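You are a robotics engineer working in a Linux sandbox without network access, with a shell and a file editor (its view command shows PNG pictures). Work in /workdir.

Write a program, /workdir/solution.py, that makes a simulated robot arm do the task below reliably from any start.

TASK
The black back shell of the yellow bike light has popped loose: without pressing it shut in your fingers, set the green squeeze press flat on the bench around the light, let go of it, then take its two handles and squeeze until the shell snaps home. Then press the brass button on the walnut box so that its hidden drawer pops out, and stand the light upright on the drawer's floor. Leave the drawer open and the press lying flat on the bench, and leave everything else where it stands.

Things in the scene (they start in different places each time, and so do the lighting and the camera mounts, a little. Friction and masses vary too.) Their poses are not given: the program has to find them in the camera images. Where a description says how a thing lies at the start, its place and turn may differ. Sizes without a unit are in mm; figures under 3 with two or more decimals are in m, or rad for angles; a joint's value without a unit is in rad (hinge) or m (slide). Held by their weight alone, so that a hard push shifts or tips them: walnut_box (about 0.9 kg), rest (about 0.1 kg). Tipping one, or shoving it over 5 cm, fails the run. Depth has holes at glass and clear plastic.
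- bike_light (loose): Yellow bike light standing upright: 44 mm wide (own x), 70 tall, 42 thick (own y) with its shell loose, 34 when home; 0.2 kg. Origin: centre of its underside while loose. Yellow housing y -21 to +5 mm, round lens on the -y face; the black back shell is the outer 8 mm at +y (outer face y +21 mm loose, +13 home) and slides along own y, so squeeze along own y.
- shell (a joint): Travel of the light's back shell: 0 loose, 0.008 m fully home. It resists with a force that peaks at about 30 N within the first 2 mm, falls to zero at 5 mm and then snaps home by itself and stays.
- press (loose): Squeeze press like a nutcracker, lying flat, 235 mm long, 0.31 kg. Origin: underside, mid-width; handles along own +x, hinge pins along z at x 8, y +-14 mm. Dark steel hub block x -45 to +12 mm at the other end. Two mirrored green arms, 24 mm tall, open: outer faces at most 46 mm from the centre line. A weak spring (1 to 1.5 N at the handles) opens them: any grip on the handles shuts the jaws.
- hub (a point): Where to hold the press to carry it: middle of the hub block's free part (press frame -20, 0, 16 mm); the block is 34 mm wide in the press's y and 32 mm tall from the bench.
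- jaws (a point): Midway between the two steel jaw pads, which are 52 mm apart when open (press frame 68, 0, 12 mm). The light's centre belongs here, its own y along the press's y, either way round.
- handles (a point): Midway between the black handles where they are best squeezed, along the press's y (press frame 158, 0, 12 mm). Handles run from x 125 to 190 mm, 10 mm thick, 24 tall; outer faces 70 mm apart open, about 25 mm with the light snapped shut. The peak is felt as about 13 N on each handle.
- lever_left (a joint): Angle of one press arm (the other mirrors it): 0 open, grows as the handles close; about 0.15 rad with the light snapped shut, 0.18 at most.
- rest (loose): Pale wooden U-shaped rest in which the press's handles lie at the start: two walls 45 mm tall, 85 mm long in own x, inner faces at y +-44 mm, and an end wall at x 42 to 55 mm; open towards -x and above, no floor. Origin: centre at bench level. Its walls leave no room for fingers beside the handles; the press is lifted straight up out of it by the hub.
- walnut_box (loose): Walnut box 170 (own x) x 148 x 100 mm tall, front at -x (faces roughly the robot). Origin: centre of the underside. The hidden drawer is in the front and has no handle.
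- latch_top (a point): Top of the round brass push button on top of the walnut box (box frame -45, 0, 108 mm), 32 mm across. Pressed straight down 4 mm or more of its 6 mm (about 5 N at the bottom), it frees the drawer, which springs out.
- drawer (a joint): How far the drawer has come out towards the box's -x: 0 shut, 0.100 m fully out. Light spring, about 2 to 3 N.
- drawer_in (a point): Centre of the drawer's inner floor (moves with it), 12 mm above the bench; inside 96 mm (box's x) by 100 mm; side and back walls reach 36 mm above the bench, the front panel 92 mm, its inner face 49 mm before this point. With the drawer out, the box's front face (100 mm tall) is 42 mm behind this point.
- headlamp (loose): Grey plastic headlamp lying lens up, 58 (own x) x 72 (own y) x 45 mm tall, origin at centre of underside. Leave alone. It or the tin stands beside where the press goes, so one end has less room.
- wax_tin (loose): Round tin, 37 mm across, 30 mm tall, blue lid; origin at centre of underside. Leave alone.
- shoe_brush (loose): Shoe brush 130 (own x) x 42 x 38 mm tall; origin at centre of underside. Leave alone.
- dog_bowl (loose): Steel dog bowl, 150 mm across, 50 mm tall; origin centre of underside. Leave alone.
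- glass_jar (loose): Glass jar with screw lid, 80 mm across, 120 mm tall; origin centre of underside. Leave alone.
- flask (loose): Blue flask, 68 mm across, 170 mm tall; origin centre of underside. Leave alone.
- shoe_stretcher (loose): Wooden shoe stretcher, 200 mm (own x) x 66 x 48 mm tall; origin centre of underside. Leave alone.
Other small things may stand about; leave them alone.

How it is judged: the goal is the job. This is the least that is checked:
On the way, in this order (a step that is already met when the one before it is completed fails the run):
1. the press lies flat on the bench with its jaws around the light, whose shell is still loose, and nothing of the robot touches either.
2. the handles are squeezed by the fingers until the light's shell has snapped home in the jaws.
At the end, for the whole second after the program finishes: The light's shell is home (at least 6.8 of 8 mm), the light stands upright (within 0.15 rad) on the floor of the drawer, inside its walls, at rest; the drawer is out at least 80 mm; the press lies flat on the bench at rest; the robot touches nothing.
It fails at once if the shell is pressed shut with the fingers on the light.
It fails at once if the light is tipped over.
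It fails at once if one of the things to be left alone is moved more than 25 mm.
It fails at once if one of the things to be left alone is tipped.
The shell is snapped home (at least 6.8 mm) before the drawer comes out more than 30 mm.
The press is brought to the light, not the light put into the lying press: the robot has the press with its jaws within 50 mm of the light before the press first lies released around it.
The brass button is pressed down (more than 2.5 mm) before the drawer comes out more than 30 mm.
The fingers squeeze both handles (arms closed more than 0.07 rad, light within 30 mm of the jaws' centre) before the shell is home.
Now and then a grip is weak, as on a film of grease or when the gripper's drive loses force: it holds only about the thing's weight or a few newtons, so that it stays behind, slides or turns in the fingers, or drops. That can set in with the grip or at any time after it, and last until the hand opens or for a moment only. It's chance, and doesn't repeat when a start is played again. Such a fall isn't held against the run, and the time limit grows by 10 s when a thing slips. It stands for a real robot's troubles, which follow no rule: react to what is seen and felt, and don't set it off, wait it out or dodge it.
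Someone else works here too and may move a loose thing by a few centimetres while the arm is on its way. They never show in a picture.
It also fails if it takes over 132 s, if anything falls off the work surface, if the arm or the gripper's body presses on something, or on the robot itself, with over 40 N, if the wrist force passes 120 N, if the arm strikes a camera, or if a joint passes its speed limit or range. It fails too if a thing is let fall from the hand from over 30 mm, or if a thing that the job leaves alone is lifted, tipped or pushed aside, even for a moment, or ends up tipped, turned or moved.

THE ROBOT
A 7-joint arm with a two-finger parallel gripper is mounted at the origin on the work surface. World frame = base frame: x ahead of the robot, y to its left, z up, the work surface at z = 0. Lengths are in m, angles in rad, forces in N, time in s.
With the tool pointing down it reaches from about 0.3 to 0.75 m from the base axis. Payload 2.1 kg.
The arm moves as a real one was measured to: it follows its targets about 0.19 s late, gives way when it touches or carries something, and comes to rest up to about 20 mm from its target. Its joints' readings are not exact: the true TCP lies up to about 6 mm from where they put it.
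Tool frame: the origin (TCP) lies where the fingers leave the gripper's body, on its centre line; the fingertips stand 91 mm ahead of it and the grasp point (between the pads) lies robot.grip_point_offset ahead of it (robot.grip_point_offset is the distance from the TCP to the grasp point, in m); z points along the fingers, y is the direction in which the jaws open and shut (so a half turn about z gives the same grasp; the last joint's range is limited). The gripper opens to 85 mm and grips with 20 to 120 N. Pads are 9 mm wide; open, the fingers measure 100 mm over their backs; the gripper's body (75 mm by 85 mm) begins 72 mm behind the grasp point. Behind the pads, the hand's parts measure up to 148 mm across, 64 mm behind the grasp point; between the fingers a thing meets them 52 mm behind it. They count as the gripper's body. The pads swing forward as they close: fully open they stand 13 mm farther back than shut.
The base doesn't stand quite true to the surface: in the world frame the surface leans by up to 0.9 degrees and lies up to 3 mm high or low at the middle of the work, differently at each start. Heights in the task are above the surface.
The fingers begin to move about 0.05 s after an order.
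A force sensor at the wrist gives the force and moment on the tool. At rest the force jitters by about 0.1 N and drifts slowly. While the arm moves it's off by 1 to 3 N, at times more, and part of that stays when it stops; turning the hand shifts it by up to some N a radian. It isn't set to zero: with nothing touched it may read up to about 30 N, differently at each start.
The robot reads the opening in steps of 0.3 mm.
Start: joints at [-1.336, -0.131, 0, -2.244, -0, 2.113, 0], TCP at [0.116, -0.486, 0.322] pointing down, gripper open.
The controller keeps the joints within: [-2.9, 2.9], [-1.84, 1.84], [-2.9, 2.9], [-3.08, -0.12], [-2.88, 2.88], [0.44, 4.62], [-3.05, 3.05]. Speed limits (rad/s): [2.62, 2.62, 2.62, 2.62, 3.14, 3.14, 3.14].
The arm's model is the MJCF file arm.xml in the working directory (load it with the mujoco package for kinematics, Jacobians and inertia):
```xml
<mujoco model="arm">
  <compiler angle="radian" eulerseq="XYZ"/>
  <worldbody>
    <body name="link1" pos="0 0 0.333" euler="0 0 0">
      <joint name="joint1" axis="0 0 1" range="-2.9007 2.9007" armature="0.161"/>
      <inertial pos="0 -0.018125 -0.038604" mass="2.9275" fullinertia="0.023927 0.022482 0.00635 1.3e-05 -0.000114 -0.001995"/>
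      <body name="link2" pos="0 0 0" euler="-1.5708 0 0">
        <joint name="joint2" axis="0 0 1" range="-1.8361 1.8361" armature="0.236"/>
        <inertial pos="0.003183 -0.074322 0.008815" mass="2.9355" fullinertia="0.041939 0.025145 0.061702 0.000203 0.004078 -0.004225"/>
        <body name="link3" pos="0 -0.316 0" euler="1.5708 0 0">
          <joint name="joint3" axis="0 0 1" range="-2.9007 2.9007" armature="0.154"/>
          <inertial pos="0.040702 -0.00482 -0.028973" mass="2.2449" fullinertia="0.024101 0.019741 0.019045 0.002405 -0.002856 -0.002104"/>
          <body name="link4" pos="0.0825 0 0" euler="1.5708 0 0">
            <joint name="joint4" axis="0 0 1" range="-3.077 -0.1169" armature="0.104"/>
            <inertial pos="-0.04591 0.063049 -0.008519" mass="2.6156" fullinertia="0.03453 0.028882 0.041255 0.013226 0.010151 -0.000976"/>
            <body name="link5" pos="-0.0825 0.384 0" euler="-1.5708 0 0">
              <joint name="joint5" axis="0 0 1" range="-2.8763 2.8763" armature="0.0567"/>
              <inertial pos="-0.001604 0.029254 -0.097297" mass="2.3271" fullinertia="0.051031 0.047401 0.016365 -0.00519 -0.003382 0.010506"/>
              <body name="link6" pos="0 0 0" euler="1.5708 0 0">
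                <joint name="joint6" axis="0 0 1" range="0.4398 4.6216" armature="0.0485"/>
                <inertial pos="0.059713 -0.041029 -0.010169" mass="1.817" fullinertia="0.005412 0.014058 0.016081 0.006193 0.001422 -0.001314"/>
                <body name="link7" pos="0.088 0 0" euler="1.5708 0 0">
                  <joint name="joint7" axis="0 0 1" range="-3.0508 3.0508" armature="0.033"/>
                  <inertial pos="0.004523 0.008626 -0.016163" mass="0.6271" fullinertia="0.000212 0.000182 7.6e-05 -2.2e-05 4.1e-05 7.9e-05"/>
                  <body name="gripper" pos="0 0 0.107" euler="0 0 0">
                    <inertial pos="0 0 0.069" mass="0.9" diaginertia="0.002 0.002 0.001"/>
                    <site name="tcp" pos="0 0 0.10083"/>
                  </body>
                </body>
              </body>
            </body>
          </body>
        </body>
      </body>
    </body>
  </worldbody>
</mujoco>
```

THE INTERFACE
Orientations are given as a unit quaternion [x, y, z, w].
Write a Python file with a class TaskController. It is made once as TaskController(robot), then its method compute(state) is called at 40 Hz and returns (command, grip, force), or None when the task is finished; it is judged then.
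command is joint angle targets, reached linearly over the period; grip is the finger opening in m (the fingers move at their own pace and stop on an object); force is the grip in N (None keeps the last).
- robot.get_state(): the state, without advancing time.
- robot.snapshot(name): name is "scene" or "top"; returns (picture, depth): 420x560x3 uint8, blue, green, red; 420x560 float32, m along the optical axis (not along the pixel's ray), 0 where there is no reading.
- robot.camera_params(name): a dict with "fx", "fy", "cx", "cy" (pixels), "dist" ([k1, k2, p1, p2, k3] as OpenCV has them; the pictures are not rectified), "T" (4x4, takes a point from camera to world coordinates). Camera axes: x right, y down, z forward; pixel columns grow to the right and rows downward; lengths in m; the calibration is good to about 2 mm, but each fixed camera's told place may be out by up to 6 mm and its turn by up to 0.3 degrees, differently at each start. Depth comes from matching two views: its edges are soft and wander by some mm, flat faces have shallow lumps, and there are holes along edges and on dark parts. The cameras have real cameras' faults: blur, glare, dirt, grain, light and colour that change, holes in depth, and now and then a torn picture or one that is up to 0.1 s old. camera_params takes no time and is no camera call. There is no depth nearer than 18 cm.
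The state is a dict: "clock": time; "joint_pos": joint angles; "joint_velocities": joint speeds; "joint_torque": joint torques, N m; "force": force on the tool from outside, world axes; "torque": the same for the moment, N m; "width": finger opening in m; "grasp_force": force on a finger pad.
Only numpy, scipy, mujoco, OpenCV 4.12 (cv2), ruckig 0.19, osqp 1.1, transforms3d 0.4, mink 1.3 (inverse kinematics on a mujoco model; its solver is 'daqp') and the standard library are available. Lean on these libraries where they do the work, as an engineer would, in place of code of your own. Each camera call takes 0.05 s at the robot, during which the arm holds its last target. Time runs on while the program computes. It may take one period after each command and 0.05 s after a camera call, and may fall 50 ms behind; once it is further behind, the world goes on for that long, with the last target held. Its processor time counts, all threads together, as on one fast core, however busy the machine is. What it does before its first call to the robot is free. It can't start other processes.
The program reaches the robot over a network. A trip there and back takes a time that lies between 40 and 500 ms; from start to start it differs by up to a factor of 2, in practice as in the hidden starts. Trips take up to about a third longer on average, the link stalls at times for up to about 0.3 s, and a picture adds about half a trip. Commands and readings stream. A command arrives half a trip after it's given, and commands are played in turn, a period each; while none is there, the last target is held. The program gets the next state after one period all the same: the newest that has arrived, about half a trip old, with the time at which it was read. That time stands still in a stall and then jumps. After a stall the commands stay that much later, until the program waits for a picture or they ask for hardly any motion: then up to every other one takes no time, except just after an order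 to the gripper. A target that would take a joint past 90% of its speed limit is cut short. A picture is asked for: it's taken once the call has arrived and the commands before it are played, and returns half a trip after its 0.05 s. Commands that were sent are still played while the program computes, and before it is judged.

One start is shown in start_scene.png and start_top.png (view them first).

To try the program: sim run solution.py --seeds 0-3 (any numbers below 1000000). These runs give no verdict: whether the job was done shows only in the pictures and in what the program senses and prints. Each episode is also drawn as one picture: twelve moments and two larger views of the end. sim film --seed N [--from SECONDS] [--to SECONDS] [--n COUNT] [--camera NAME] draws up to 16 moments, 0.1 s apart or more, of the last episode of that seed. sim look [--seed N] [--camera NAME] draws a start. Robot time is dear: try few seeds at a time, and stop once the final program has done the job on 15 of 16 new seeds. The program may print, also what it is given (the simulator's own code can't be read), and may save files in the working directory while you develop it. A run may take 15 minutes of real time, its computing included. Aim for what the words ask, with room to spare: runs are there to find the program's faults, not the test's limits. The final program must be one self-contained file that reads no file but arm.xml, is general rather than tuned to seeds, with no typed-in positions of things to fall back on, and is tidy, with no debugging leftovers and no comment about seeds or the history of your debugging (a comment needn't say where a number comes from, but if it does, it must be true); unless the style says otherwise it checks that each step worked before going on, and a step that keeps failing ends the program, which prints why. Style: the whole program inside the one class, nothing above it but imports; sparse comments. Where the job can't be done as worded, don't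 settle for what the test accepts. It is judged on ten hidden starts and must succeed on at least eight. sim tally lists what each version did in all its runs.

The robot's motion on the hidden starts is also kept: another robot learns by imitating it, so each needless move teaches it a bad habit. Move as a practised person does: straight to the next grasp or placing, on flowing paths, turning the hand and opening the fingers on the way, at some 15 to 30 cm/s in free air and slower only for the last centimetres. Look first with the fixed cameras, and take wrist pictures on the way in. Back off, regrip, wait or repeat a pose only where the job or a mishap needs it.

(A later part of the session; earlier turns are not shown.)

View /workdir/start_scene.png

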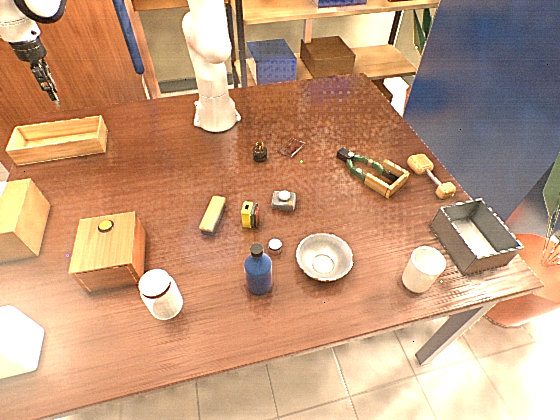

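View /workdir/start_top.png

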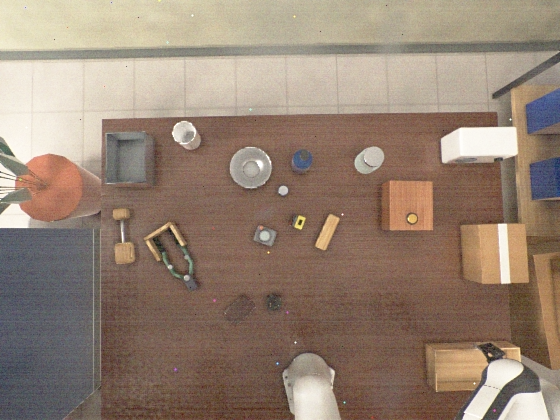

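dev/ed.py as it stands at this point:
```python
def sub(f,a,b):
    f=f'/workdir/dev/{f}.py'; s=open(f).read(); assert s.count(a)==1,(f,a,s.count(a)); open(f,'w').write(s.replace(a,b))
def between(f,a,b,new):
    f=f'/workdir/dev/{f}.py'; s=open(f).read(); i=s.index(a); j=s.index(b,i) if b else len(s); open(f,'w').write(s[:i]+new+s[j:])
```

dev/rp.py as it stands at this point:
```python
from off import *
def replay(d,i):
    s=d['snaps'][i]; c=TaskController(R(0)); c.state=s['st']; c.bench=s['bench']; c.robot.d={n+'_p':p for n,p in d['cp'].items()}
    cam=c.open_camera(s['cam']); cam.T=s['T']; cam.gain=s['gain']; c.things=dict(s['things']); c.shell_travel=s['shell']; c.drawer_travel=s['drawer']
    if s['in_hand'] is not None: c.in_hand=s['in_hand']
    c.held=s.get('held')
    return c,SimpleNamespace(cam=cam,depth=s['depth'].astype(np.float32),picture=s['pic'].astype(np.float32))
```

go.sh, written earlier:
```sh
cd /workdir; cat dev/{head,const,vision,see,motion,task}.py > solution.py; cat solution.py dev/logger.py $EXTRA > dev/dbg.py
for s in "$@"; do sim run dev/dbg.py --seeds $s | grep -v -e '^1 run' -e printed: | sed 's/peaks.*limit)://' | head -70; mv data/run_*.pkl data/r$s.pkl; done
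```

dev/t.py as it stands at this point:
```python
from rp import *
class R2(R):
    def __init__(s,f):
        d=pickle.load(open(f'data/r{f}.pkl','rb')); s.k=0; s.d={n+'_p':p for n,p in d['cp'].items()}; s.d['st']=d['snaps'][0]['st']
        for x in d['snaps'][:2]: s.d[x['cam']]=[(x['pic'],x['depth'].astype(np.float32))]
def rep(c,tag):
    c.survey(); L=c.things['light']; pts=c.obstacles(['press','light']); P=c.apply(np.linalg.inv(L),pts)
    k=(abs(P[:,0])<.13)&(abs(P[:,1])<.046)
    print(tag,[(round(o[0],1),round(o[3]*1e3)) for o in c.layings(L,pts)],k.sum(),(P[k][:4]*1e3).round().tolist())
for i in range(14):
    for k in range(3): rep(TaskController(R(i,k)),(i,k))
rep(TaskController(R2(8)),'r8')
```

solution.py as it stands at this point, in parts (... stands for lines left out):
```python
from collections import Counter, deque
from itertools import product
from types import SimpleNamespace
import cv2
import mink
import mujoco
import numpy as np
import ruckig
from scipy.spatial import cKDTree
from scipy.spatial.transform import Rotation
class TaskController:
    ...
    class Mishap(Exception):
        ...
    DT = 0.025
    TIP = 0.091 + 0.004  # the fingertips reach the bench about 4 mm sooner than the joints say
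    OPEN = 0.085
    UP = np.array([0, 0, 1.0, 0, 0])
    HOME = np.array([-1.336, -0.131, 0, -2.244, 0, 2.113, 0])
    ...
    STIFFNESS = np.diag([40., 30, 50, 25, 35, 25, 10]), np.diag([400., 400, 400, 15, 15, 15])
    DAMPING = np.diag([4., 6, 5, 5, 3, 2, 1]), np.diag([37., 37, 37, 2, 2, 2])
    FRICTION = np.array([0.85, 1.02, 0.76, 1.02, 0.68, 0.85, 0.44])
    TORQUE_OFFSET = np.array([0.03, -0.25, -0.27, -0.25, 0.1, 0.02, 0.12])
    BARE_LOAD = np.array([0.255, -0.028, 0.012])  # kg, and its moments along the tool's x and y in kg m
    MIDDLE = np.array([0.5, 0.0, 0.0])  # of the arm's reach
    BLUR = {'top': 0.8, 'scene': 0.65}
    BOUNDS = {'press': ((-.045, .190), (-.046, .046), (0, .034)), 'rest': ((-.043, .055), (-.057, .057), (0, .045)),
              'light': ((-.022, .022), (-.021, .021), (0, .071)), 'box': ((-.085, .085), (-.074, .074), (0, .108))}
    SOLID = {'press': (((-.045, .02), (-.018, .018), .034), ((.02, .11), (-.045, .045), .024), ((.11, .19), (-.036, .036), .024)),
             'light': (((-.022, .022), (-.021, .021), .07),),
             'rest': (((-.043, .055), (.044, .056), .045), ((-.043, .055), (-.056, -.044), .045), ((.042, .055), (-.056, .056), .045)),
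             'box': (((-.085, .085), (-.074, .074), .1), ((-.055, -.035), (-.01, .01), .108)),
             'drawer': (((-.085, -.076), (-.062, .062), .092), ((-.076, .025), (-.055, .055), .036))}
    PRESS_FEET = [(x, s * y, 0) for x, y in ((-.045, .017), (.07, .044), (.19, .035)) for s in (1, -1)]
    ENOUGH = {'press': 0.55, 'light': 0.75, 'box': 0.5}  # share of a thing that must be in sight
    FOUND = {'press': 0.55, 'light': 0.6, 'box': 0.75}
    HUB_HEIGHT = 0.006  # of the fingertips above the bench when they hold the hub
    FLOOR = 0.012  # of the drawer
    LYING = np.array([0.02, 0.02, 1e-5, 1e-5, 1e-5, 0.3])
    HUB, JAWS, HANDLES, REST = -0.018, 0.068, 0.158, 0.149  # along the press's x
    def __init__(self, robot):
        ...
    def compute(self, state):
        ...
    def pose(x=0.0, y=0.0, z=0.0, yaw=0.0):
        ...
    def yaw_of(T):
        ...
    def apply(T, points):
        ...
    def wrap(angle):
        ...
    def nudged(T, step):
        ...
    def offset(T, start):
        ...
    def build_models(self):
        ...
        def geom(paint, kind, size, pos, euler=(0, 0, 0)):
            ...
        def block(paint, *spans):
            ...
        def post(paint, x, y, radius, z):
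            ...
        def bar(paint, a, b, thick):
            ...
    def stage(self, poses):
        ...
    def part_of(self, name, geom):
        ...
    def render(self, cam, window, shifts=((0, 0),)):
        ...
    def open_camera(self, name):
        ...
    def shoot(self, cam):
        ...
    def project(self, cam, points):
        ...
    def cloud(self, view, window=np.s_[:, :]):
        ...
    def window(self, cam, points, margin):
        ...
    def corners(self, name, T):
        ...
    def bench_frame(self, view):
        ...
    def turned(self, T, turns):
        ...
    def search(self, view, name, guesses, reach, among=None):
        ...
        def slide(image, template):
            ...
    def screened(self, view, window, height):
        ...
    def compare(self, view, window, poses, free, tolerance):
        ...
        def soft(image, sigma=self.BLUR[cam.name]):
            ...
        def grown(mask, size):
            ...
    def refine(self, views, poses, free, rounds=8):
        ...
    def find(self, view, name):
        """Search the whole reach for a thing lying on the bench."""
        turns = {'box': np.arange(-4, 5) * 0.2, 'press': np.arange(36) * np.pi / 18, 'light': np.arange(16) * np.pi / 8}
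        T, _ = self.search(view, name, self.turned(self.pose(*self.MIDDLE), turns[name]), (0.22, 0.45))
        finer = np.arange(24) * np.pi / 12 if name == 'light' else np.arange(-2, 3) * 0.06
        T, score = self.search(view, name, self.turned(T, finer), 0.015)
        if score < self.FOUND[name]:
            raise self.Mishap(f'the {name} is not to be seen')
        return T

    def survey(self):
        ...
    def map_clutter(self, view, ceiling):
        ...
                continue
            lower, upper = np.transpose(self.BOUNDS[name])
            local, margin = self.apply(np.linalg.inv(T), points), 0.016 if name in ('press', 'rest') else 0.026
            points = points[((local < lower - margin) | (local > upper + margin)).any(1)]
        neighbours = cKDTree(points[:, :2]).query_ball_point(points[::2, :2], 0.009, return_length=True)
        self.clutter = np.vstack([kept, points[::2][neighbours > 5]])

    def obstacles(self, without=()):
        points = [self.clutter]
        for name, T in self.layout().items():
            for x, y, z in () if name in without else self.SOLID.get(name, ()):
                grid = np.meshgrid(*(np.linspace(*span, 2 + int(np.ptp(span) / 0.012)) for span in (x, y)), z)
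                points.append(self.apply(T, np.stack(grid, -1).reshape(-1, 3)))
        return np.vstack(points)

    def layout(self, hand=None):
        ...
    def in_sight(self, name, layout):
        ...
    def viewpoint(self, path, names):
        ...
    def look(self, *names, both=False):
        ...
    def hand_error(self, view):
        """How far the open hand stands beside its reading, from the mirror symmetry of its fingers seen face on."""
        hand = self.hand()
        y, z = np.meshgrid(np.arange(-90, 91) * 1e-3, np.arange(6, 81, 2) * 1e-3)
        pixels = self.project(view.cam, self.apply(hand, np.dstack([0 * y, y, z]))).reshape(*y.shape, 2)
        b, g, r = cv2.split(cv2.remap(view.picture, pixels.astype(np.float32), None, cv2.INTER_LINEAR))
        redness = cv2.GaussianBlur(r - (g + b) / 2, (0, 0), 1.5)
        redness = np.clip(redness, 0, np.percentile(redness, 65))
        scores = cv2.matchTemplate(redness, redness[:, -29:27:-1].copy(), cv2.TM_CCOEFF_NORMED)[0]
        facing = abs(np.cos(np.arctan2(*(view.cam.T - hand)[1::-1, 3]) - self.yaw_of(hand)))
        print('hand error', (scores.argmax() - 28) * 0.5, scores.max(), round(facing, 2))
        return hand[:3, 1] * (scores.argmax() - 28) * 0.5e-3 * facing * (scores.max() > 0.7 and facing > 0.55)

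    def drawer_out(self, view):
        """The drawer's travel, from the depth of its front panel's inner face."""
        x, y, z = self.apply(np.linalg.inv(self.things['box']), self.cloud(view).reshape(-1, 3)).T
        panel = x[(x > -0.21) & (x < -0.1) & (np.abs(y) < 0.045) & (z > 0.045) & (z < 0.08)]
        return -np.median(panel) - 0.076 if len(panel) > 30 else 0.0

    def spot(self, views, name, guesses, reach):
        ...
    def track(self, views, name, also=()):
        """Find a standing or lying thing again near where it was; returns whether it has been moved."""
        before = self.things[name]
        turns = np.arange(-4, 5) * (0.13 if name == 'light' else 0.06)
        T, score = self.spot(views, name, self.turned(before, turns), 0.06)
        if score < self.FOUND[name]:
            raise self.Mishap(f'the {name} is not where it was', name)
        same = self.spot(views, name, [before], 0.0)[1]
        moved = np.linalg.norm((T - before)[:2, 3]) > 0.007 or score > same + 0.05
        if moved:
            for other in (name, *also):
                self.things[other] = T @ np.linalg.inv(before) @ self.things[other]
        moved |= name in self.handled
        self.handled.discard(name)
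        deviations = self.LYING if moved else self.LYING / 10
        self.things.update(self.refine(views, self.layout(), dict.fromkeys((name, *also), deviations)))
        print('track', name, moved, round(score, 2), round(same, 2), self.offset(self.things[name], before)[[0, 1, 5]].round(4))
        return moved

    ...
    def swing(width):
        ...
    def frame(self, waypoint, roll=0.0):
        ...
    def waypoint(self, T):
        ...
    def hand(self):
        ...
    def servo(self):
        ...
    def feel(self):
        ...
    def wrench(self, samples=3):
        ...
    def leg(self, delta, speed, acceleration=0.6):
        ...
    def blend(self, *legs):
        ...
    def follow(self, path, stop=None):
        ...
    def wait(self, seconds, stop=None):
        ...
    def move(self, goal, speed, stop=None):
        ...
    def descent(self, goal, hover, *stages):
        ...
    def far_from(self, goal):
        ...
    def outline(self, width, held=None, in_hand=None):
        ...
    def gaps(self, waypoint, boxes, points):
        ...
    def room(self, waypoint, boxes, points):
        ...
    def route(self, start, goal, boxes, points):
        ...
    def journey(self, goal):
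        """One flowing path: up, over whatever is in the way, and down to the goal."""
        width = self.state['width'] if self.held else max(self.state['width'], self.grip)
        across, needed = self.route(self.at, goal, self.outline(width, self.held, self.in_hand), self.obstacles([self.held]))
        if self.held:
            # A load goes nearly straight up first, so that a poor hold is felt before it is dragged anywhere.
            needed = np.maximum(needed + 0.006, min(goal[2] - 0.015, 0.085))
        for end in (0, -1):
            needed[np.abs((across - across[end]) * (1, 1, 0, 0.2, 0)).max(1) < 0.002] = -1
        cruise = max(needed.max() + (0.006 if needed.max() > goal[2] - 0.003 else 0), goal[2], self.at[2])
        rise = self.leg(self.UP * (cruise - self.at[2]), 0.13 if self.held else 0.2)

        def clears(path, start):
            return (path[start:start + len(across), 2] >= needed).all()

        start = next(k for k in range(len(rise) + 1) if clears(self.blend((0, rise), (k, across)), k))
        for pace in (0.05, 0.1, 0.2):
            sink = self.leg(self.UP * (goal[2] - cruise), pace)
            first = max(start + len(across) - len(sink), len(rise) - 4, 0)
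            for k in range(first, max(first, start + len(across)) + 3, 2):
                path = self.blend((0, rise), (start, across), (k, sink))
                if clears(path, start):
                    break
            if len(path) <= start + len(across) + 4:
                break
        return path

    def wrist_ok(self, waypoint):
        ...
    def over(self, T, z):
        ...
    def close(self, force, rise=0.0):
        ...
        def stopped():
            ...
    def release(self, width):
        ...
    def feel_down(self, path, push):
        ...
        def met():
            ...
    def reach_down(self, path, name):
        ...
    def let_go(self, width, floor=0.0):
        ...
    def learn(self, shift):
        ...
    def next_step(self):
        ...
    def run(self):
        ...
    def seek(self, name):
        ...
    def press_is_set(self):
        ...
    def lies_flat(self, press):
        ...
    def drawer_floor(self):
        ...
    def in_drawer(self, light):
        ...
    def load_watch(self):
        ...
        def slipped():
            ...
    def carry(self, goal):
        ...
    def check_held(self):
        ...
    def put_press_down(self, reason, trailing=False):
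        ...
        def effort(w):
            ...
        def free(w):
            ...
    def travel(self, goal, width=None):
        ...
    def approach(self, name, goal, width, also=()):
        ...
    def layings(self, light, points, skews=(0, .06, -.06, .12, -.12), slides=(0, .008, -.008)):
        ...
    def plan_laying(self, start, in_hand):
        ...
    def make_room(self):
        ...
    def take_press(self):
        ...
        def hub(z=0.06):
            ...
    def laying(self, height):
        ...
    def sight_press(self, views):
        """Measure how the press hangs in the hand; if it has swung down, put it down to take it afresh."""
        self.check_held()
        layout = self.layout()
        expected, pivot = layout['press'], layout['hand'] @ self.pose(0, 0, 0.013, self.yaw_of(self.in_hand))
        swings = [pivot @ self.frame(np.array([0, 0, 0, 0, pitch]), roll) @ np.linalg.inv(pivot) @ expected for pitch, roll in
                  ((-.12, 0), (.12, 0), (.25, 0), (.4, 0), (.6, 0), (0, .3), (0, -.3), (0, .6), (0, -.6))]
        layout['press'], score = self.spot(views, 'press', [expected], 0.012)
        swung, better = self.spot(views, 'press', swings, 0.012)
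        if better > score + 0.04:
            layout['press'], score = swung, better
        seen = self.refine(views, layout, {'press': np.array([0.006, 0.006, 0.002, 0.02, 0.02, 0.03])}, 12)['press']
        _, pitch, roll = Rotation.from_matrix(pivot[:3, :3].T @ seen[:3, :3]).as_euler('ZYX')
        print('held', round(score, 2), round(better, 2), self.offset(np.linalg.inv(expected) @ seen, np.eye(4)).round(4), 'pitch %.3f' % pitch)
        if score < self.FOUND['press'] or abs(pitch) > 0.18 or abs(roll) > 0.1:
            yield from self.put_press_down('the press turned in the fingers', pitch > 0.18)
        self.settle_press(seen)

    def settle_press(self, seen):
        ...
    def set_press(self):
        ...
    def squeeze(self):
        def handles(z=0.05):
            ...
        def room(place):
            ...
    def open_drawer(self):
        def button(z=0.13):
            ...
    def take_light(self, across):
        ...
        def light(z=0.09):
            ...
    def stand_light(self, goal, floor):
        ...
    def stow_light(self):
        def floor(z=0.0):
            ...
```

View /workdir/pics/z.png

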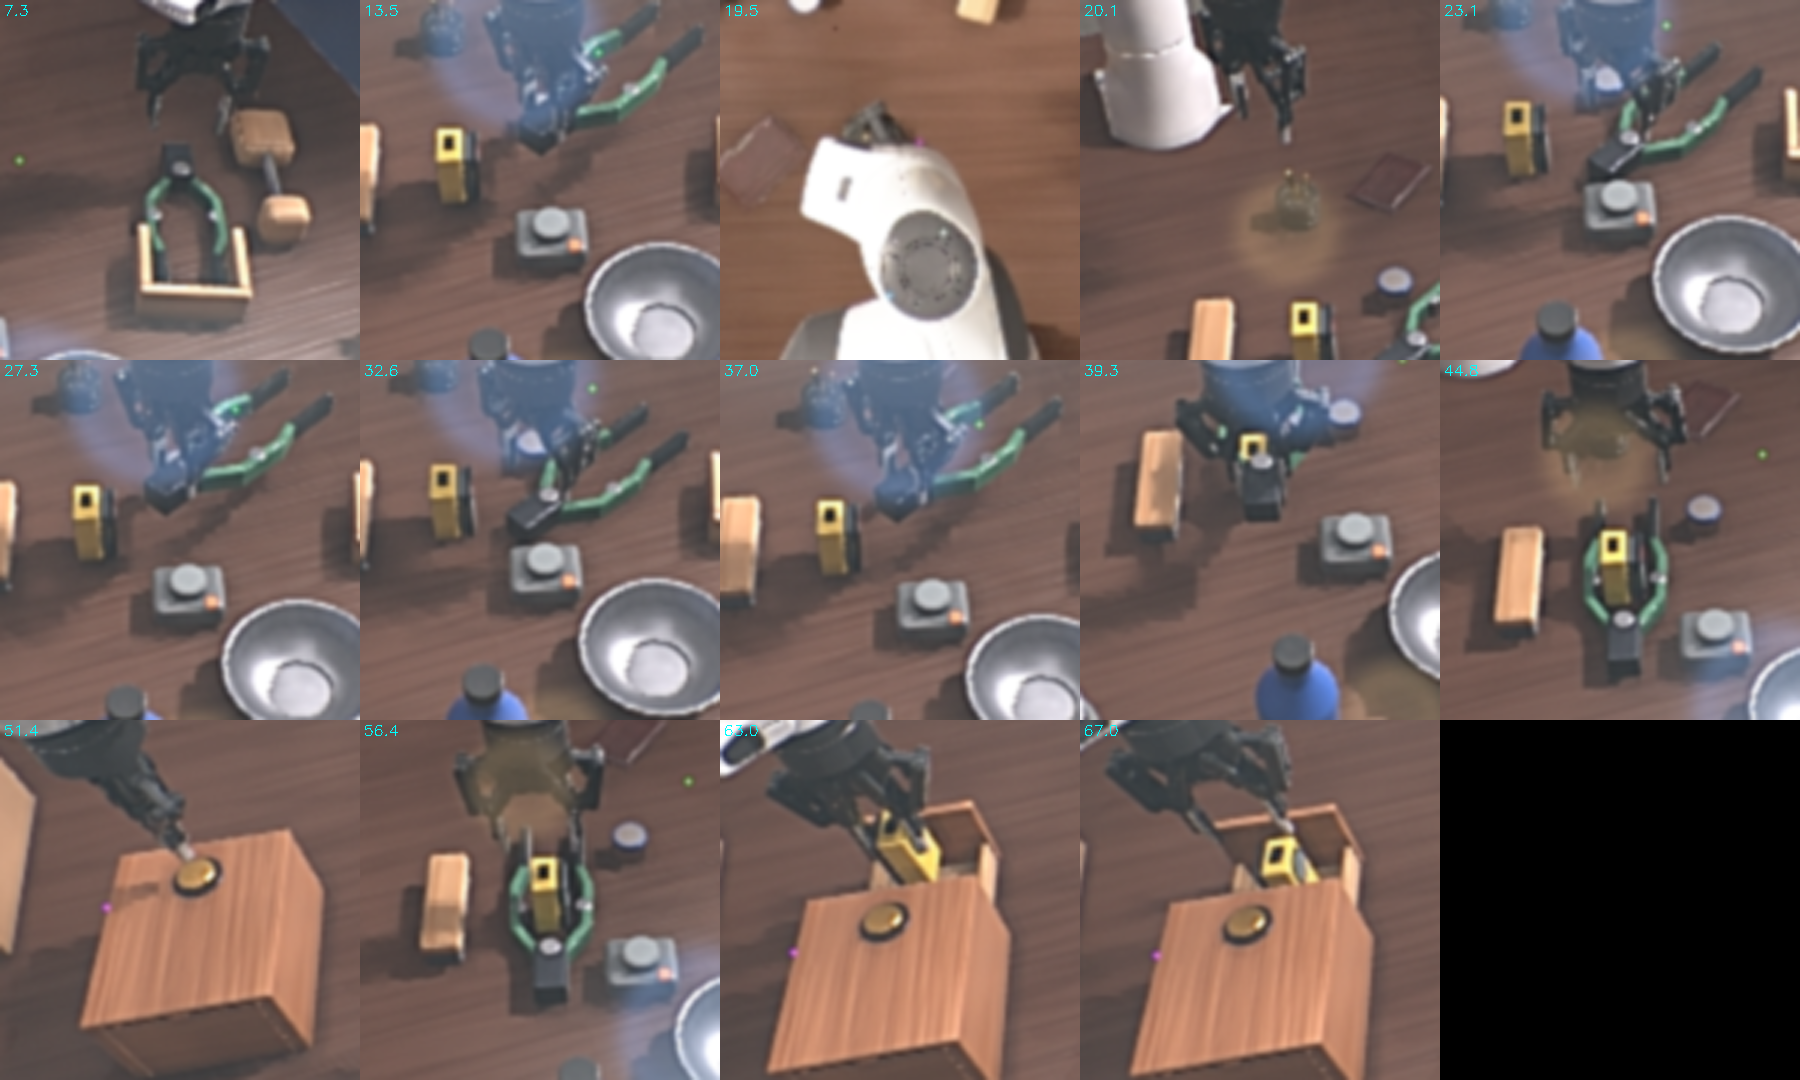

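```bash
cd /workdir/dev; export OMP_NUM_THREADS=1 OPENBLAS_NUM_THREADS=1; python - <<'E'
from ed import *
sub('task',"swung, better = self.spot(views, 'press', swings, 0.012)\n        if better > score + 0.04:","swung, better = max((self.spot(views, 'press', [T], 0.008) for T in swings), key=lambda hit: hit[1])\n        if better > score + 0.06:")
sub('task',"if score < self.FOUND['press'] or","if score < 0.4 or")
sub('see',"np.clip(redness, 0, np.percentile(redness, 65))","np.clip(redness, *np.percentile(redness, (10, 65)))")
between('see',"        print('hand error'","    def drawer_out","""        error = (scores.argmax() - 28) * 0.5e-3
        print('hand error', error, scores.max(), round(facing, 2))
        return hand[:3, 1] * error * facing * (scores.max() > 0.7 and facing > 0.55 and abs(error) < 0.0135)

""")
between('see',"        if score < self.FOUND[name]:\n            raise self.Mishap(f'the {name} is not where","        if moved:","""        same = self.spot(views, name, [before], 0.0)[1]
        moved = score > max(self.FOUND[name], same + (0.005 if name == 'box' else 0.05))
        if not moved and same < 0.7 * self.FOUND[name]:
            raise self.Mishap(f'the {name} is not where it was', name)
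""")
sub('see',"""    def obstacles(self, without=()):
        points = [self.clutter]
""","""    def obstacles(self, without=(), leeway=0.0):
        \"\"\"Points on top of everything on the bench; the box is widened by the leeway.\"\"\"
        points = [self.clutter]
""")
sub('see',"""                grid = np.meshgrid(""","""                x, y = np.add((x, y), np.array([-leeway, leeway]) * (name == 'box'))
                grid = np.meshgrid(""")
sub('motion',"""        across, needed = self.route(self.at, goal, self.outline(width, self.held, self.in_hand), self.obstacles([self.held]))
""","""        points = self.obstacles([self.held], 0.0 if self.drawer_travel else 0.03)
        across, needed = self.route(self.at, goal, self.outline(width, self.held, self.in_hand), points)
""")
E
cd ..; cat > dev/t.py <<'E'
from rp import *
import io,contextlib
for f in (21,7,8,9,20,22,23,24,25,0,10,11,13):
    d=pickle.load(open(f'data/r{f}.pkl','rb')); S=d['snaps']; first=[replay(d,i)[1] for i in (0,1)]
    for k in (0,1):
        first[k].cam=next((replay(d,i)[1].cam for i in range(2,len(S)) if S[i]['cam']==S[k]['cam']),first[k].cam)
    print('==',f); c,v=replay(d,2); c.hand_error(v)
    for i,s in enumerate(S):
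        if s['held']=='press' and s['cam']=='scene':
            c,v=replay(d,i); c.first_views=first; V=[v]
            if S[i-1]['cam']=='top' and S[i-1]['k']==s['k']: V=[replay(d,i-1)[1],v]
            if c.in_sight('press',c.layout()).max()<.45: continue
            c.at=c.waypoint(c.hand()); c.put_press_down=lambda *a:(print('   PUT DOWN',a) or ())
            list(c.sight_press(V))
E
python dev/t.py; bash dev/go.sh; cat solution.py
```

```text
== 21
from collections import Counter, deque
from itertools import product
from types import SimpleNamespace

import cv2
import mink
import mujoco
import numpy as np
import ruckig
from scipy.spatial import cKDTree
from scipy.spatial.transform import Rotation


class TaskController:
    """Snaps the bike light shut with the press, then stands it in the walnut box's drawer.

    Poses are 4x4 matrices in the bench frame (z = 0 on the bench). A hand pose has its origin at the shut
    fingertips, z up the hand and y along the jaws' travel; a waypoint is the same as (x, y, z, yaw, pitch).
    """

    class Mishap(Exception):
        """A step went wrong in a way that another try may mend; a second argument names a thing that was lost."""

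    DT = 0.025
    TIP = 0.091 + 0.004  # the fingertips reach the bench about 4 mm sooner than the joints say
    OPEN = 0.085
    UP = np.array([0, 0, 1.0, 0, 0])
    HOME = np.array([-1.336, -0.131, 0, -2.244, 0, 2.113, 0])

    # The arm's servo, friction and unmodelled load, fitted to logged free motion.
    STIFFNESS = np.diag([40., 30, 50, 25, 35, 25, 10]), np.diag([400., 400, 400, 15, 15, 15])
    DAMPING = np.diag([4., 6, 5, 5, 3, 2, 1]), np.diag([37., 37, 37, 2, 2, 2])
    FRICTION = np.array([0.85, 1.02, 0.76, 1.02, 0.68, 0.85, 0.44])
    TORQUE_OFFSET = np.array([0.03, -0.25, -0.27, -0.25, 0.1, 0.02, 0.12])
    BARE_LOAD = np.array([0.255, -0.028, 0.012])  # kg, and its moments along the tool's x and y in kg m

    MIDDLE = np.array([0.5, 0.0, 0.0])  # of the arm's reach
    BLUR = {'top': 0.8, 'scene': 0.65}
    BOUNDS = {'press': ((-.045, .190), (-.046, .046), (0, .034)), 'rest': ((-.043, .055), (-.057, .057), (0, .045)),
              'light': ((-.022, .022), (-.021, .021), (0, .071)), 'box': ((-.085, .085), (-.074, .074), (0, .108))}
    SOLID = {'press': (((-.045, .02), (-.018, .018), .034), ((.02, .11), (-.045, .045), .024), ((.11, .19), (-.036, .036), .024)),
             'light': (((-.022, .022), (-.021, .021), .07),),
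             'rest': (((-.043, .055), (.044, .056), .045), ((-.043, .055), (-.056, -.044), .045), ((.042, .055), (-.056, .056), .045)),
             'box': (((-.085, .085), (-.074, .074), .1), ((-.055, -.035), (-.01, .01), .108)),
             'drawer': (((-.085, -.076), (-.062, .062), .092), ((-.076, .025), (-.055, .055), .036))}
    PRESS_FEET = [(x, s * y, 0) for x, y in ((-.045, .017), (.07, .044), (.19, .035)) for s in (1, -1)]
    ENOUGH = {'press': 0.55, 'light': 0.75, 'box': 0.5}  # share of a thing that must be in sight
    FOUND = {'press': 0.55, 'light': 0.6, 'box': 0.75}
    HUB_HEIGHT = 0.006  # of the fingertips above the bench when they hold the hub
    FLOOR = 0.012  # of the drawer
    LYING = np.array([0.02, 0.02, 1e-5, 1e-5, 1e-5, 0.3])
    HUB, JAWS, HANDLES, REST = -0.018, 0.068, 0.158, 0.149  # along the press's x

    def __init__(self, robot):
        cv2.setNumThreads(1)
        self.robot = robot
        self.build_models()
        self.arm = mujoco.MjModel.from_xml_path('arm.xml')
        self.sensed = mujoco.MjData(self.arm)
        self.ik = mink.Configuration(self.arm, self.HOME)
        self.ik_tasks = [mink.FrameTask('tcp', 'site', 1.0, 0.5), mink.PostureTask(self.arm, [0, 0, 0.1, 0, 0, 0, 0])]
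        self.ik_tasks[1].set_target(self.HOME)
        self.ik_limits = [mink.ConfigurationLimit(self.arm)]
        self.state = robot.get_state()
        self.ik.update(np.array(self.state['joint_pos']))
        self.joint_speed, self.slip_side, self.trim = np.zeros((3, 7))
        self.planned = deque([self.ik.q] * 60, maxlen=60)
        self.felt = deque(maxlen=8)
        self.load = np.zeros(3)
        self.grip, self.grip_force = self.OPEN, 40.0
        self.touching, self.free_for = False, 0
        self.held, self.in_hand = None, np.eye(4)
        self.things, self.shell_travel, self.drawer_travel = {}, 0.0, 0.0
        self.handled, self.trips, self.shifts = set(), [], 0
        self.clutter = np.zeros((1, 3))
        self.job = self.run()

    def compute(self, state):
        self.state = state
        self.feel()
        try:
            next(self.job)
        except StopIteration:
            return None
        return self.servo(), self.grip, self.grip_force

    # ------------------------------------------------------------------ geometry

    @staticmethod
    def pose(x=0.0, y=0.0, z=0.0, yaw=0.0):
        c, s = np.cos(yaw), np.sin(yaw)
        return np.array([[c, -s, 0, x], [s, c, 0, y], [0, 0, 1, z], [0, 0, 0, 1.0]])

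    @staticmethod
    def yaw_of(T):
        return np.arctan2(T[1, 0], T[0, 0])

    @staticmethod
    def apply(T, points):
        return np.asarray(points) @ T[:3, :3].T + T[:3, 3]

    @staticmethod
    def wrap(angle):
        return (angle + np.pi) % (2 * np.pi) - np.pi

    @staticmethod
    def nudged(T, step):
        """T shifted by step[:3] and turned about its origin by the rotation vector step[3:]."""
        out = T.copy()
        out[:3, 3] += step[:3]
        out[:3, :3] = Rotation.from_rotvec(step[3:]).as_matrix() @ T[:3, :3]
        return out

    @staticmethod
    def offset(T, start):
        return np.r_[T[:3, 3] - start[:3, 3], Rotation.from_matrix(T[:3, :3] @ start[:3, :3].T).as_rotvec()]

    # ------------------------------------------------------------------ models of the things

    def build_models(self):
        """Boxes and cylinders (given in mm) that are ray-cast and compared with the pictures."""
        def geom(paint, kind, size, pos, euler=(0, 0, 0)):
            size, pos, euler = (' '.join(map(str, v)) for v in (np.divide(size, 1e3), np.divide(pos, 1e3), euler))
            return paint, f'<geom type="{kind}" size="{size}" pos="{pos}" euler="{euler}"/>'

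        def block(paint, *spans):
            return geom(paint, 'box', np.ptp(spans, axis=1) / 2, np.mean(spans, axis=1))

        def post(paint, x, y, radius, z):
            return geom(paint, 'cylinder', (radius, np.ptp(z) / 2), (x, y, np.mean(z)))

        def bar(paint, a, b, thick):
            d = np.subtract(b, a)
            return geom(paint, 'box', (np.hypot(*d) / 2 + 1, thick / 2, 12), (*np.add(a, b) / 2, 12),
                        (0, 0, np.degrees(np.arctan2(d[1], d[0]))))

        press = [block('hub', (-45, 12), (-17, 17), (0, 32)), post('steel', 3, 0, 10, (32, 34))]
        for s in (1, -1):
            bends = [(x, s * y) for x, y in ((8, 14), (41, 37), (95, 39), (123, 30), (190, 30))]
            press += [bar('green', a, b, 8.5) for a, b in zip(bends[:3], bends[1:])]
            press += [bar('handle', *bends[3:], 10), post('steel', 68, s * 33.5, 7.5, (0, 24.5))]
        parts = {
            'press': press,
            'rest': [block('pine', (-42, 42), (44, 56), (0, 45)), block('pine', (-42, 42), (-56, -44), (0, 45)),
                     block('pine', (42, 55), (-56, 56), (0, 45))],
            'light': [block('yellow', (-22, 22), (-21, 5), (0, 70)), block('switch', (-9, 9), (-13, -3.5), (69, 71)),
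                      geom('lens', 'cylinder', (17.5, 0.5), (0, -21, 49), (90, 0, 0))],
            'shell': [block('shell', (-20.5, 20.5), (13, 21), (1, 67)), block('sleeve', (-19, 19), (5, 13), (3, 63)),
                      block('reflector', (-13, 13), (20, 21.4), (52, 62))],
            'box': [block('walnut', (-85, 85), (-74, 74), (0, 100)), post('bezel', -45, 0, 21.5, (100, 102)),
                    post('brass', -45, 0, 16, (102, 108))],
            'drawer': [block('panel', (-84, -76), (-60, 60), (4, 92)), block('tray', (-76, 25), (-54, 54), (6, 12)),
                       block('tray', (-76, 25), (50, 54), (12, 36)), block('tray', (-76, 25), (-54, -50), (12, 36))],
            'hand': [post('arm', 0, 0, 52, (190, 340)), block('arm', (0, 80), (-80, 0), (195, 240)),
                     post('arm', 0, 0, 43, (130, 190)), block('arm', (-18, 18), (-74, 74), (80, 140))],
            'forearm': [block('arm', (-450, -35), (-60, 125), (260, 420))],
        }
        for name, s in (('finger_a', 1), ('finger_b', -1)):
            parts[name] = [block('pad', (-4.5, 4.5), (0, s * 6.5), (0, 46)), block('finger', (-5, 5), (s * 5, s * 10), (22, 50)),
                           block('arm', (-10, 10), (0, s * 30), (56, 80))]
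        bodies = ''.join(f'<body name="{name}" mocap="true">{"".join(xml for _, xml in geoms)}</body>'
                         for name, geoms in parts.items())
        self.models = mujoco.MjModel.from_xml_string(f'<mujoco><worldbody>{bodies}</worldbody></mujoco>')
        self.models_data = mujoco.MjData(self.models)
        self.names = list(parts)
        # The last entry of these tables stands for a ray that hits nothing.
        self.paints, self.geom_paint = np.unique([p for g in parts.values() for p, _ in g] + ['~'], return_inverse=True)
        self.geom_tinted = np.isin(self.paints, ('green', 'yellow', 'brass'))[self.geom_paint]
        self.geom_body = np.r_[self.models.geom_bodyid - 1, -1]

    def stage(self, poses):
        poses = dict(poses)
        if 'light' in poses:
            poses['shell'] = poses['light'] @ self.pose(y=-self.shell_travel)
        if 'hand' in poses:
            hand = poses[self.held] @ np.linalg.inv(self.in_hand) if self.held in poses else poses['hand']
            half = (self.state['width'] + 4e-5 * self.state['grasp_force']) / 2
            poses.update(hand=hand, forearm=self.pose(*hand[:3, 3], np.arctan2(hand[1, 3], hand[0, 3])),
                         finger_a=hand @ self.pose(0, half, self.swing(2 * half)),
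                         finger_b=hand @ self.pose(0, -half, self.swing(2 * half)))
        for i, name in enumerate(self.names):
            T = poses.get(name, self.pose(z=50))
            self.models_data.mocap_pos[i] = T[:3, 3]
            mujoco.mju_mat2Quat(self.models_data.mocap_quat[i], T[:3, :3].ravel())
        mujoco.mj_kinematics(self.models, self.models_data)
        mujoco.mj_comPos(self.models, self.models_data)

    def part_of(self, name, geom):
        """Which of the geoms move with a thing; the fingers go with what they hold."""
        bodies = ['light', 'shell'] if name == 'light' else [name]
        if name == self.held:
            bodies += ['finger_a', 'finger_b']
        return np.isin(self.geom_body, [self.names.index(body) for body in bodies])[geom]

    def render(self, cam, window, shifts=((0, 0),)):
        """Geom, point and normal seen in each pixel of the window, once for each sub-pixel shift."""
        rays = np.stack([cam.rays[window] + (u / cam.K[0, 0], v / cam.K[1, 1], 0) for u, v in shifts]) @ cam.T[:3, :3].T
        rays /= np.linalg.norm(rays, axis=-1, keepdims=True)
        geom, reach, normal = np.zeros(rays.shape[:3], np.int32), np.zeros(rays.shape[:3]), np.zeros(rays.shape)
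        mujoco.mj_multiRay(self.models, self.models_data, cam.T[:3, 3].copy(), rays.ravel(), None, True, -1,
                           geom.ravel(), reach.ravel(), normal.ravel(), geom.size, 5.0)
        return geom, cam.T[:3, 3] + rays * reach[..., None], normal

    # ------------------------------------------------------------------ cameras

    def open_camera(self, name):
        p = self.robot.camera_params(name)
        K = np.array([[p['fx'], 0, p['cx']], [0, p['fy'], p['cy']], [0, 0, 1]])
        pixels = np.mgrid[:560, :420].T.astype(np.float32)
        rays = cv2.undistortPoints(pixels.reshape(-1, 1, 2), K, np.asarray(p['dist'])).reshape(420, 560, 2)
        return SimpleNamespace(name=name, K=K, dist=np.asarray(p['dist']), T=np.array(p['T']), gain=1.0,
                               rays=np.dstack([rays, np.ones((420, 560))]))

    def shoot(self, cam):
        asked = self.robot.get_state()['clock']
        picture, depth = self.robot.snapshot(cam.name)
        self.state = self.robot.get_state()
        self.felt.clear()
        self.feel()
        # A picture takes a trip and a half, which tells how late the readings answer the commands.
        if asked > 0.1 or cam.name == 'scene':
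            self.trips.append((self.state['clock'] - asked - 0.05) / 1.5)
            self.lag = int(np.clip(np.percentile(self.trips, 30) + 0.12, 0.15, 0.7) / self.DT)
            self.planned.extend([self.ik.q] * self.lag)
        return SimpleNamespace(cam=cam, depth=depth, picture=cv2.GaussianBlur(picture.astype(np.float32), (0, 0), 0.7))

    def project(self, cam, points):
        local = self.apply(np.linalg.inv(cam.T), np.reshape(points, (-1, 3)))
        return cv2.projectPoints(local, np.zeros(3), np.zeros(3), cam.K, cam.dist)[0].reshape(-1, 2)

    def cloud(self, view, window=np.s_[:, :]):
        depth = view.depth[window] * view.cam.gain
        return self.apply(view.cam.T, view.cam.rays[window] * np.where(depth > 0, depth, np.nan)[..., None])

    def window(self, cam, points, margin):
        pixels = self.project(cam, points)
        u0, v0 = np.clip(pixels.min(0) - margin, 0, (550, 410)).astype(int)
        u1, v1 = np.clip(pixels.max(0) + margin + 2, 10, (560, 420)).astype(int)
        return np.s_[v0:v1, u0:u1]

    def corners(self, name, T):
        return self.apply(T, np.stack(np.meshgrid(*self.BOUNDS[name]), -1).reshape(-1, 3))

    def bench_frame(self, view):
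        """The bench's pose in the world according to one camera's depth."""
        points = self.cloud(view, np.s_[::3, ::3]).reshape(-1, 3) - self.MIDDLE
        points = points[(np.abs(points) < (0.25, 0.45, 0.03)).all(1)]
        A, plane = np.c_[points[:, :2], np.ones(len(points))], np.array([0, 0, np.median(points[:, 2])])
        for band in (0.015, 0.008, 0.006, 0.005):
            near = np.abs(A @ plane - points[:, 2]) < band
            plane = np.linalg.lstsq(A[near], points[near, 2], rcond=None)[0]
        return np.array([0, 0, plane[2], plane[1], -plane[0], 0])

    # ------------------------------------------------------------------ finding things

    def turned(self, T, turns):
        return [self.nudged(T, np.r_[0, 0, 0, 0, 0, turn]) for turn in turns]

    def search(self, view, name, guesses, reach, among=None):
        """Slide the tint and height template of each guessed pose over the picture; returns (pose, score).

        Pixels taken up by the things it stands `among` are left out.
        """
        cam, area = view.cam, np.vstack([self.corners(name, T) for T in guesses])
        top = area[:, 2].max()
        wide = self.window(cam, [area + (*d, 0) for d in np.multiply(reach, [(1, 1), (1, -1), (-1, 1), (-1, -1)])], 6)
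        b, g, r = cv2.split(view.picture[wide])
        tint = np.minimum(g - r, g - b + 12) * 8 + 80 if name == 'press' else (g - b - 1.2 * np.abs(r - g)) * 2.5
        z = self.cloud(view, wide)[..., 2]
        known = np.isfinite(z).astype(np.float32)
        z = np.where(known, z, cv2.blur(np.nan_to_num(z), (5, 5)) / (cv2.blur(known, (5, 5)) + 1e-3))
< truncated lines 273-936 >
... thing was moved."""
        yield from self.travel(self.viewpoint(self.journey(goal()), [name]), width)
        views = yield from self.look(name)
        self.track(views, name, also)
        return views

    def layings(self, light, points, skews=(0, .06, -.06, .12, -.12), slides=(0, .008, -.008)):
        """Ways to lay the press round the light: (cost, press pose in the light's frame, place on the handles, room)."""
        points = points[np.linalg.norm(points[:, :2] - light[:2, 3], axis=1) < 0.24]
        in_hand = self.pose(-self.HUB, 0, -self.HUB_HEIGHT)
        carrying, squeezing = self.outline(0.05, 'press', in_hand), self.outline(self.OPEN)
        for end in (0, np.pi):
            options = []
            for skew, slide in product(skews, slides):
                laid = self.pose(yaw=end + skew) @ self.pose(slide - self.JAWS)
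                hub = self.waypoint(light @ laid @ np.linalg.inv(in_hand))
                at_hub = self.room(hub, carrying, points)
                for place in self.HANDLES + np.array([0, -0.015, 0.015]):
                    handles = self.waypoint(light @ laid @ self.pose(place))
                    room = min(at_hub, self.room(handles, squeezing, points))
                    stretch = max(np.hypot(*handles[:2]), np.hypot(*hub[:2])) - 0.74
                    options.append((500 * max(0.014 - room, 0) + 15 * abs(skew) + 100 * abs(slide)
                                    + 30 * abs(place - self.HANDLES) + 40 * max(stretch, 0), laid, place, room))
                if options[0][0] == 0:
                    break
            yield min(options, key=lambda option: option[0])

    def plan_laying(self, start, in_hand):
        """The best way to lay the press, and the hand's turn there, when the hand carries it from `start`."""
        light, points, options = self.things['light'], self.obstacles(['press', 'light']), []
        for cost, laid, place, room in self.layings(light, points):
            goal = self.waypoint(light @ laid @ np.linalg.inv(in_hand))
            for turn in goal[3] + np.array([-2, 0, 2]) * np.pi:
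                goal[3] = turn
                if self.wrist_ok(goal):
                    height = self.route(start, goal, self.outline(0.034, 'press', in_hand), points)[1].max()
                    options.append(SimpleNamespace(cost=cost + 0.6 * abs(turn - start[3]) + 15 * max(height - 0.1, 0),
                                                   laid=laid, place=place, room=room, turn=turn))
        return min(options, key=lambda option: option.cost, default=SimpleNamespace(cost=np.inf, room=0))

    def make_room(self):
        """Where the press cannot lie round the light, shift the light a little, held by its yellow sides."""
        points, with_press = self.obstacles(['press', 'light']), self.obstacles(['light'])
        shifts = sorted(product(np.arange(-5, 6) * 0.015, np.arange(-5, 6) * 0.015, (0, .3, -.3, .6, -.6)),
                        key=lambda shift: np.hypot(*shift[:2]) + 0.06 * abs(shift[2]))
        places = (self.things['light'] @ self.pose(x, y, 0, turn) for x, y, turn in shifts)
        place = next((T for T in places if self.room(self.waypoint(T), [((-.022, .022), (-.022, .022), 0)], with_press) > 0.012
                      and min(option[0] for option in self.layings(T, points, [0], [0])) < 0.1), None)
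        if place is None or self.shifts == 3:
            raise self.Mishap('there is no room for the press near the light')
        self.shifts += 1
        print('The press has no room round the light; shifting the light first')
        if not self.held:
            yield from self.take_light(np.pi / 2)
        goal = self.waypoint(place @ np.linalg.inv(self.in_hand))
        goal[3] = self.at[3] + self.wrap(goal[3] - self.at[3])
        yield from self.carry(goal + 0.015 * self.UP)
        yield from self.stand_light(goal, 0.0)

    def take_press(self):
        options = []
        for flip in (0, np.pi):
            in_hand = self.pose(yaw=flip) @ self.pose(-self.HUB, 0, -self.HUB_HEIGHT)
            pick = self.waypoint(self.things['press'] @ np.linalg.inv(in_hand))
            pick[3] = np.arctan2(pick[1], pick[0]) + self.wrap(pick[3] - np.arctan2(pick[1], pick[0]))
            if self.wrist_ok(pick):
                plan = self.plan_laying(pick, in_hand)
                options.append((plan.cost + 0.2 * abs(pick[3] - self.at[3]), plan, flip, pick[3]))
        _, self.plan, flip, turn = min(options, key=lambda option: option[0])
        print('plan', round(self.plan.cost, 2), 'room', round(self.plan.room, 4), self.waypoint(self.plan.laid).round(3), self.plan.place, 'flip', flip, 'turn', round(self.plan.turn, 2))
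        if self.plan.room < 0.004:
            yield from self.make_room()
            return

        def hub(z=0.06):
            T = self.things['press'] @ self.pose(self.HUB, 0, 0, flip)
            return np.r_[T[:2, 3], T[2, 3] + z, turn + self.wrap(self.yaw_of(T) - turn), 0]

        in_rest = np.linalg.norm(((self.things['press'] @ self.pose(self.REST)) - self.things['rest'])[:2, 3]) < 0.02
        opening = 0.066 if self.room(hub(0), self.outline(0.066), self.obstacles(['press'])) > 0.006 else 0.052
        views = yield from self.approach('press', hub, opening, ['rest'] * int(in_rest))
        self.learn(self.hand_error(views[-1]))
        yield from self.reach_down(self.descent(hub(self.HUB_HEIGHT), hub()[2], (hub(0.014)[2], 0.13)), 'hub')
        self.empty = self.wrench(6)
        if not 0.026 < (yield from self.close(80)) < 0.047:
            yield from self.release(opening)
            raise self.Mishap('the hub was missed', 'press')
        hand = self.hand()
        x, _, z, _, pitch = self.waypoint(np.linalg.inv(hand @ self.pose(yaw=flip)) @ self.things['press'])
        self.in_hand = self.pose(yaw=flip) @ self.frame(np.array([x, 0, z, 0, pitch]))
        self.held, self.touching, self.picked_at = 'press', False, self.at
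        self.load = 0.31 * np.array([1, 0.035 * np.cos(flip), 0])

    def laying(self, height):
        goal = self.waypoint(self.pose(z=height) @ self.things['light'] @ self.plan.laid @ np.linalg.inv(self.in_hand))
        goal[3] = self.plan.turn + self.wrap(goal[3] - self.plan.turn)
        return goal

    def sight_press(self, views):
        """Measure how the press hangs in the hand; if it has swung down, put it down to take it afresh."""
        self.check_held()
        layout = self.layout()
        expected, pivot = layout['press'], layout['hand'] @ self.pose(0, 0, 0.013, self.yaw_of(self.in_hand))
        swings = [pivot @ self.frame(np.array([0, 0, 0, 0, pitch]), roll) @ np.linalg.inv(pivot) @ expected for pitch, roll in
                  ((-.12, 0), (.12, 0), (.25, 0), (.4, 0), (.6, 0), (0, .3), (0, -.3), (0, .6), (0, -.6))]
        layout['press'], score = self.spot(views, 'press', [expected], 0.012)
        swung, better = max((self.spot(views, 'press', [T], 0.008) for T in swings), key=lambda hit: hit[1])
        if better > score + 0.06:
            layout['press'], score = swung, better
        seen = self.refine(views, layout, {'press': np.array([0.006, 0.006, 0.002, 0.02, 0.02, 0.03])}, 12)['press']
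        _, pitch, roll = Rotation.from_matrix(pivot[:3, :3].T @ seen[:3, :3]).as_euler('ZYX')
        print('held', round(score, 2), round(better, 2), self.offset(np.linalg.inv(expected) @ seen, np.eye(4)).round(4), 'pitch %.3f' % pitch)
        if score < 0.4 or abs(pitch) > 0.18 or abs(roll) > 0.1:
            yield from self.put_press_down('the press turned in the fingers', pitch > 0.18)
        self.settle_press(seen)

    def settle_press(self, seen):
        """The fingers centre the press, so what it is off sideways is the hand's own error."""
        expected = self.layout()['press']
        side = expected[:3, 1] * (1, 1, 0)
        self.learn(side * (side @ (seen - expected)[:3, 3]))
        self.in_hand = np.linalg.inv(self.hand()) @ seen

    def set_press(self):
        if self.held == 'light':
            yield from self.make_room()
        while not self.held:
            yield from self.take_press()
        for _ in range(3):
            yield from self.carry(self.viewpoint(self.journey(self.laying(0.09)), ['light', 'press']))
            views = yield from self.look('light', 'press', both=True)
            yield from self.sight_press(views)
            if not self.track(views, 'light'):
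                break
            self.plan = self.plan_laying(self.at, self.in_hand)
            if self.plan.room < 0.003:
                yield from self.put_press_down('the light was moved to where the press has no room')
            if abs(self.plan.turn - self.at[3]) < 1.3:
                break
        far, turn = np.linalg.norm((self.laying(0.09) - self.at)[:2]), abs(self.laying(0.09)[3] - self.at[3])
        if self.far_from(self.laying(0.09)):
            yield from self.carry(self.laying(0.09))
        if far > 0.1 or turn > 0.3:
            views = yield from self.look('press', both=True)
            self.check_held()
            layout = self.layout()
            seen = self.refine(views, layout, {'press': np.array([0.003, 0.003, 0.001, 0.003, 0.003, 0.004])})['press']
            print('again', self.offset(np.linalg.inv(layout['press']) @ seen, np.eye(4)).round(4))
            self.settle_press(seen)
        base, free = self.laying(0)[2], self.wrench(6)
        landed = yield from self.feel_down(self.descent(self.laying(-0.007), base + 0.09, (base + 0.076, 0.1),
                                                        (base + 0.06, 0.05), (base + 0.012, 0.11)), 2.5)
        self.check_held()
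        press = self.layout()['press']
        print('landed', landed, round(press[2, 3], 4))
        if press[2, 3] > 0.012:
            # The roll of the push tells which jaw came down on the light; the next try aims off the other way.
            aside = np.sign((self.wrench() - free)[3:] @ press[:3, 0]) * 0.003 * (press[2, 3] > 0.055)
            self.plan.laid = self.plan.laid @ self.pose(y=aside)
            yield from self.move(np.r_[self.at[:2], base + 0.09, self.at[3:]], 0.12)
            self.touching = False
            yield from self.wait(self.lag * self.DT)
            if aside:
                raise self.Mishap('a jaw came down on the light')
            raise self.Mishap('the press met something on the way down', 'light')
        yield from self.let_go(0.05)

    def squeeze(self):
        def handles(z=0.05):
            return self.over(self.things['press'] @ self.pose(self.plan.place), z)

        def room(place):
            return self.room(self.over(self.things['press'] @ self.pose(place), 0), self.outline(self.OPEN), self.obstacles(['press']))

        views = yield from self.approach('press', handles, self.OPEN)
        self.things.update(self.refine(views, self.layout(), {'light': self.LYING}))
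        print('light in press', self.waypoint(np.linalg.inv(self.things['press']) @ self.things['light']).round(4))
        if not self.press_is_set():
            raise self.Mishap('the light is not in the jaws')
        try:
            yield from self.reach_down(self.descent(handles(0.0), 0.05, (0.022, 0.12)), 'handles')
        except self.Mishap:
            self.plan.place = max((x for x in (0.132, 0.158, 0.184) if abs(x - self.plan.place) > 0.012), key=room)
            raise
        width = yield from self.close(40, 0.005)
        print('squeezed', width)
        yield from self.release(0.08)
        self.handled |= {'press', 'light'}
        # With the shell home the arms have turned about 0.15 rad, with it loose less than 0.1.
        if not 0.125 < (0.070 - width) / 2 / (self.plan.place - 0.008) < 0.2:
            raise self.Mishap('the shell did not snap')
        self.shell_travel = 0.008

    def open_drawer(self):
        def button(z=0.13):
            x, y, _ = self.apply(self.things['box'], (-0.045, 0, 0))
            return np.r_[x, y, z, np.clip(self.at[3], np.arctan2(y, x) - 2.8, np.arctan2(y, x) + 2.8), 0]

        yield from self.approach('box', button, 0.0)
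        pushed = yield from self.feel_down(self.descent(button(0.085), 0.13, (0.108, 0.1)), 6.5)
        print('button', pushed, self.hand()[2, 3].round(4))
        if not pushed:
            raise self.Mishap('the button was not felt')
        self.drawer_travel = 0.1

    def take_light(self, across):
        """Grip the light along its y, or along its x if `across` is a quarter turn."""
        spot = self.pose(0, -0.004, 0, across)

        def light(z=0.09):
            return self.over(self.things['light'] @ spot, z)

        views = yield from self.approach('light', light, 0.07 if across else 0.06)
        if self.drawer_travel:
            print('drawer', self.drawer_out(views[-1]))
        if self.drawer_travel and self.drawer_out(views[-1]) < 0.08:
            self.drawer_travel = 0.0
            raise self.Mishap('the drawer is not out')
        yield from self.reach_down(self.descent(light(0.032), 0.09, (0.04, 0.11)), 'light')
        width = yield from self.close(50)
        print('light width', width)
        if abs(width - (0.041 if across else 0.031)) > 0.005:
            yield from self.release(0.07)
            raise self.Mishap('the light was missed', 'light')
        turn = np.round(self.wrap(self.yaw_of(self.things['light'] @ spot) - self.at[3]) / np.pi) * np.pi
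        self.in_hand = self.pose(0, 0, -self.hand()[2, 3], turn) @ np.linalg.inv(spot)
        self.held, self.touching, self.load = 'light', False, np.array([0.2, 0, 0])

    def stand_light(self, goal, floor):
        landed = yield from self.feel_down(self.descent(goal - 0.006 * self.UP, self.at[2], (goal[2] + 0.012, 0.1)), 2.0)
        self.check_held()
        print('landed', landed, self.layout()['light'][2, 3].round(4))
        if not landed:
            raise self.Mishap('the light was not felt to land')
        yield from self.let_go(self.state['width'] + 0.024, floor)

    def stow_light(self):
        def floor(z=0.0):
            return self.over(self.drawer_floor(), self.FLOOR - self.in_hand[2, 3] + z)

        if not self.held:
            yield from self.take_light(0)
        yield from self.carry(floor(0.045))
        self.track((yield from self.look('box')), 'box')
        yield from self.stand_light(floor(), self.FLOOR)
        yield from self.move(np.r_[self.at[:2], 0.115, self.at[3:]], 0.2)
        views = yield from self.look('box')
        light, score = self.search(views[-1], 'light', [self.things['light']], 0.012, self.layout())
        print('final', round(score, 2), (light - self.things['light'])[:2, 3].round(4), self.drawer_out(views[-1]))
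        if score < 0.4:
            raise self.Mishap('the light is not seen standing in the drawer', 'light')
Traceback (most recent call last):
  File "/workdir/dev/t.py", line 7, in <module>
    print('==',f); c,v=replay(d,2); c.hand_error(v)
                                    ~~~~~~~~~~~~^^^
  File "<string>", line 512, in hand_error
cv2.error: OpenCV(4.12.0) /io/opencv/modules/imgproc/src/templmatch.cpp:1168: error: (-215:Assertion failed) (depth == CV_8U || depth == CV_32F) && type == _templ.type() && _img.dims() <= 2 in function 'matchTemplate'
```

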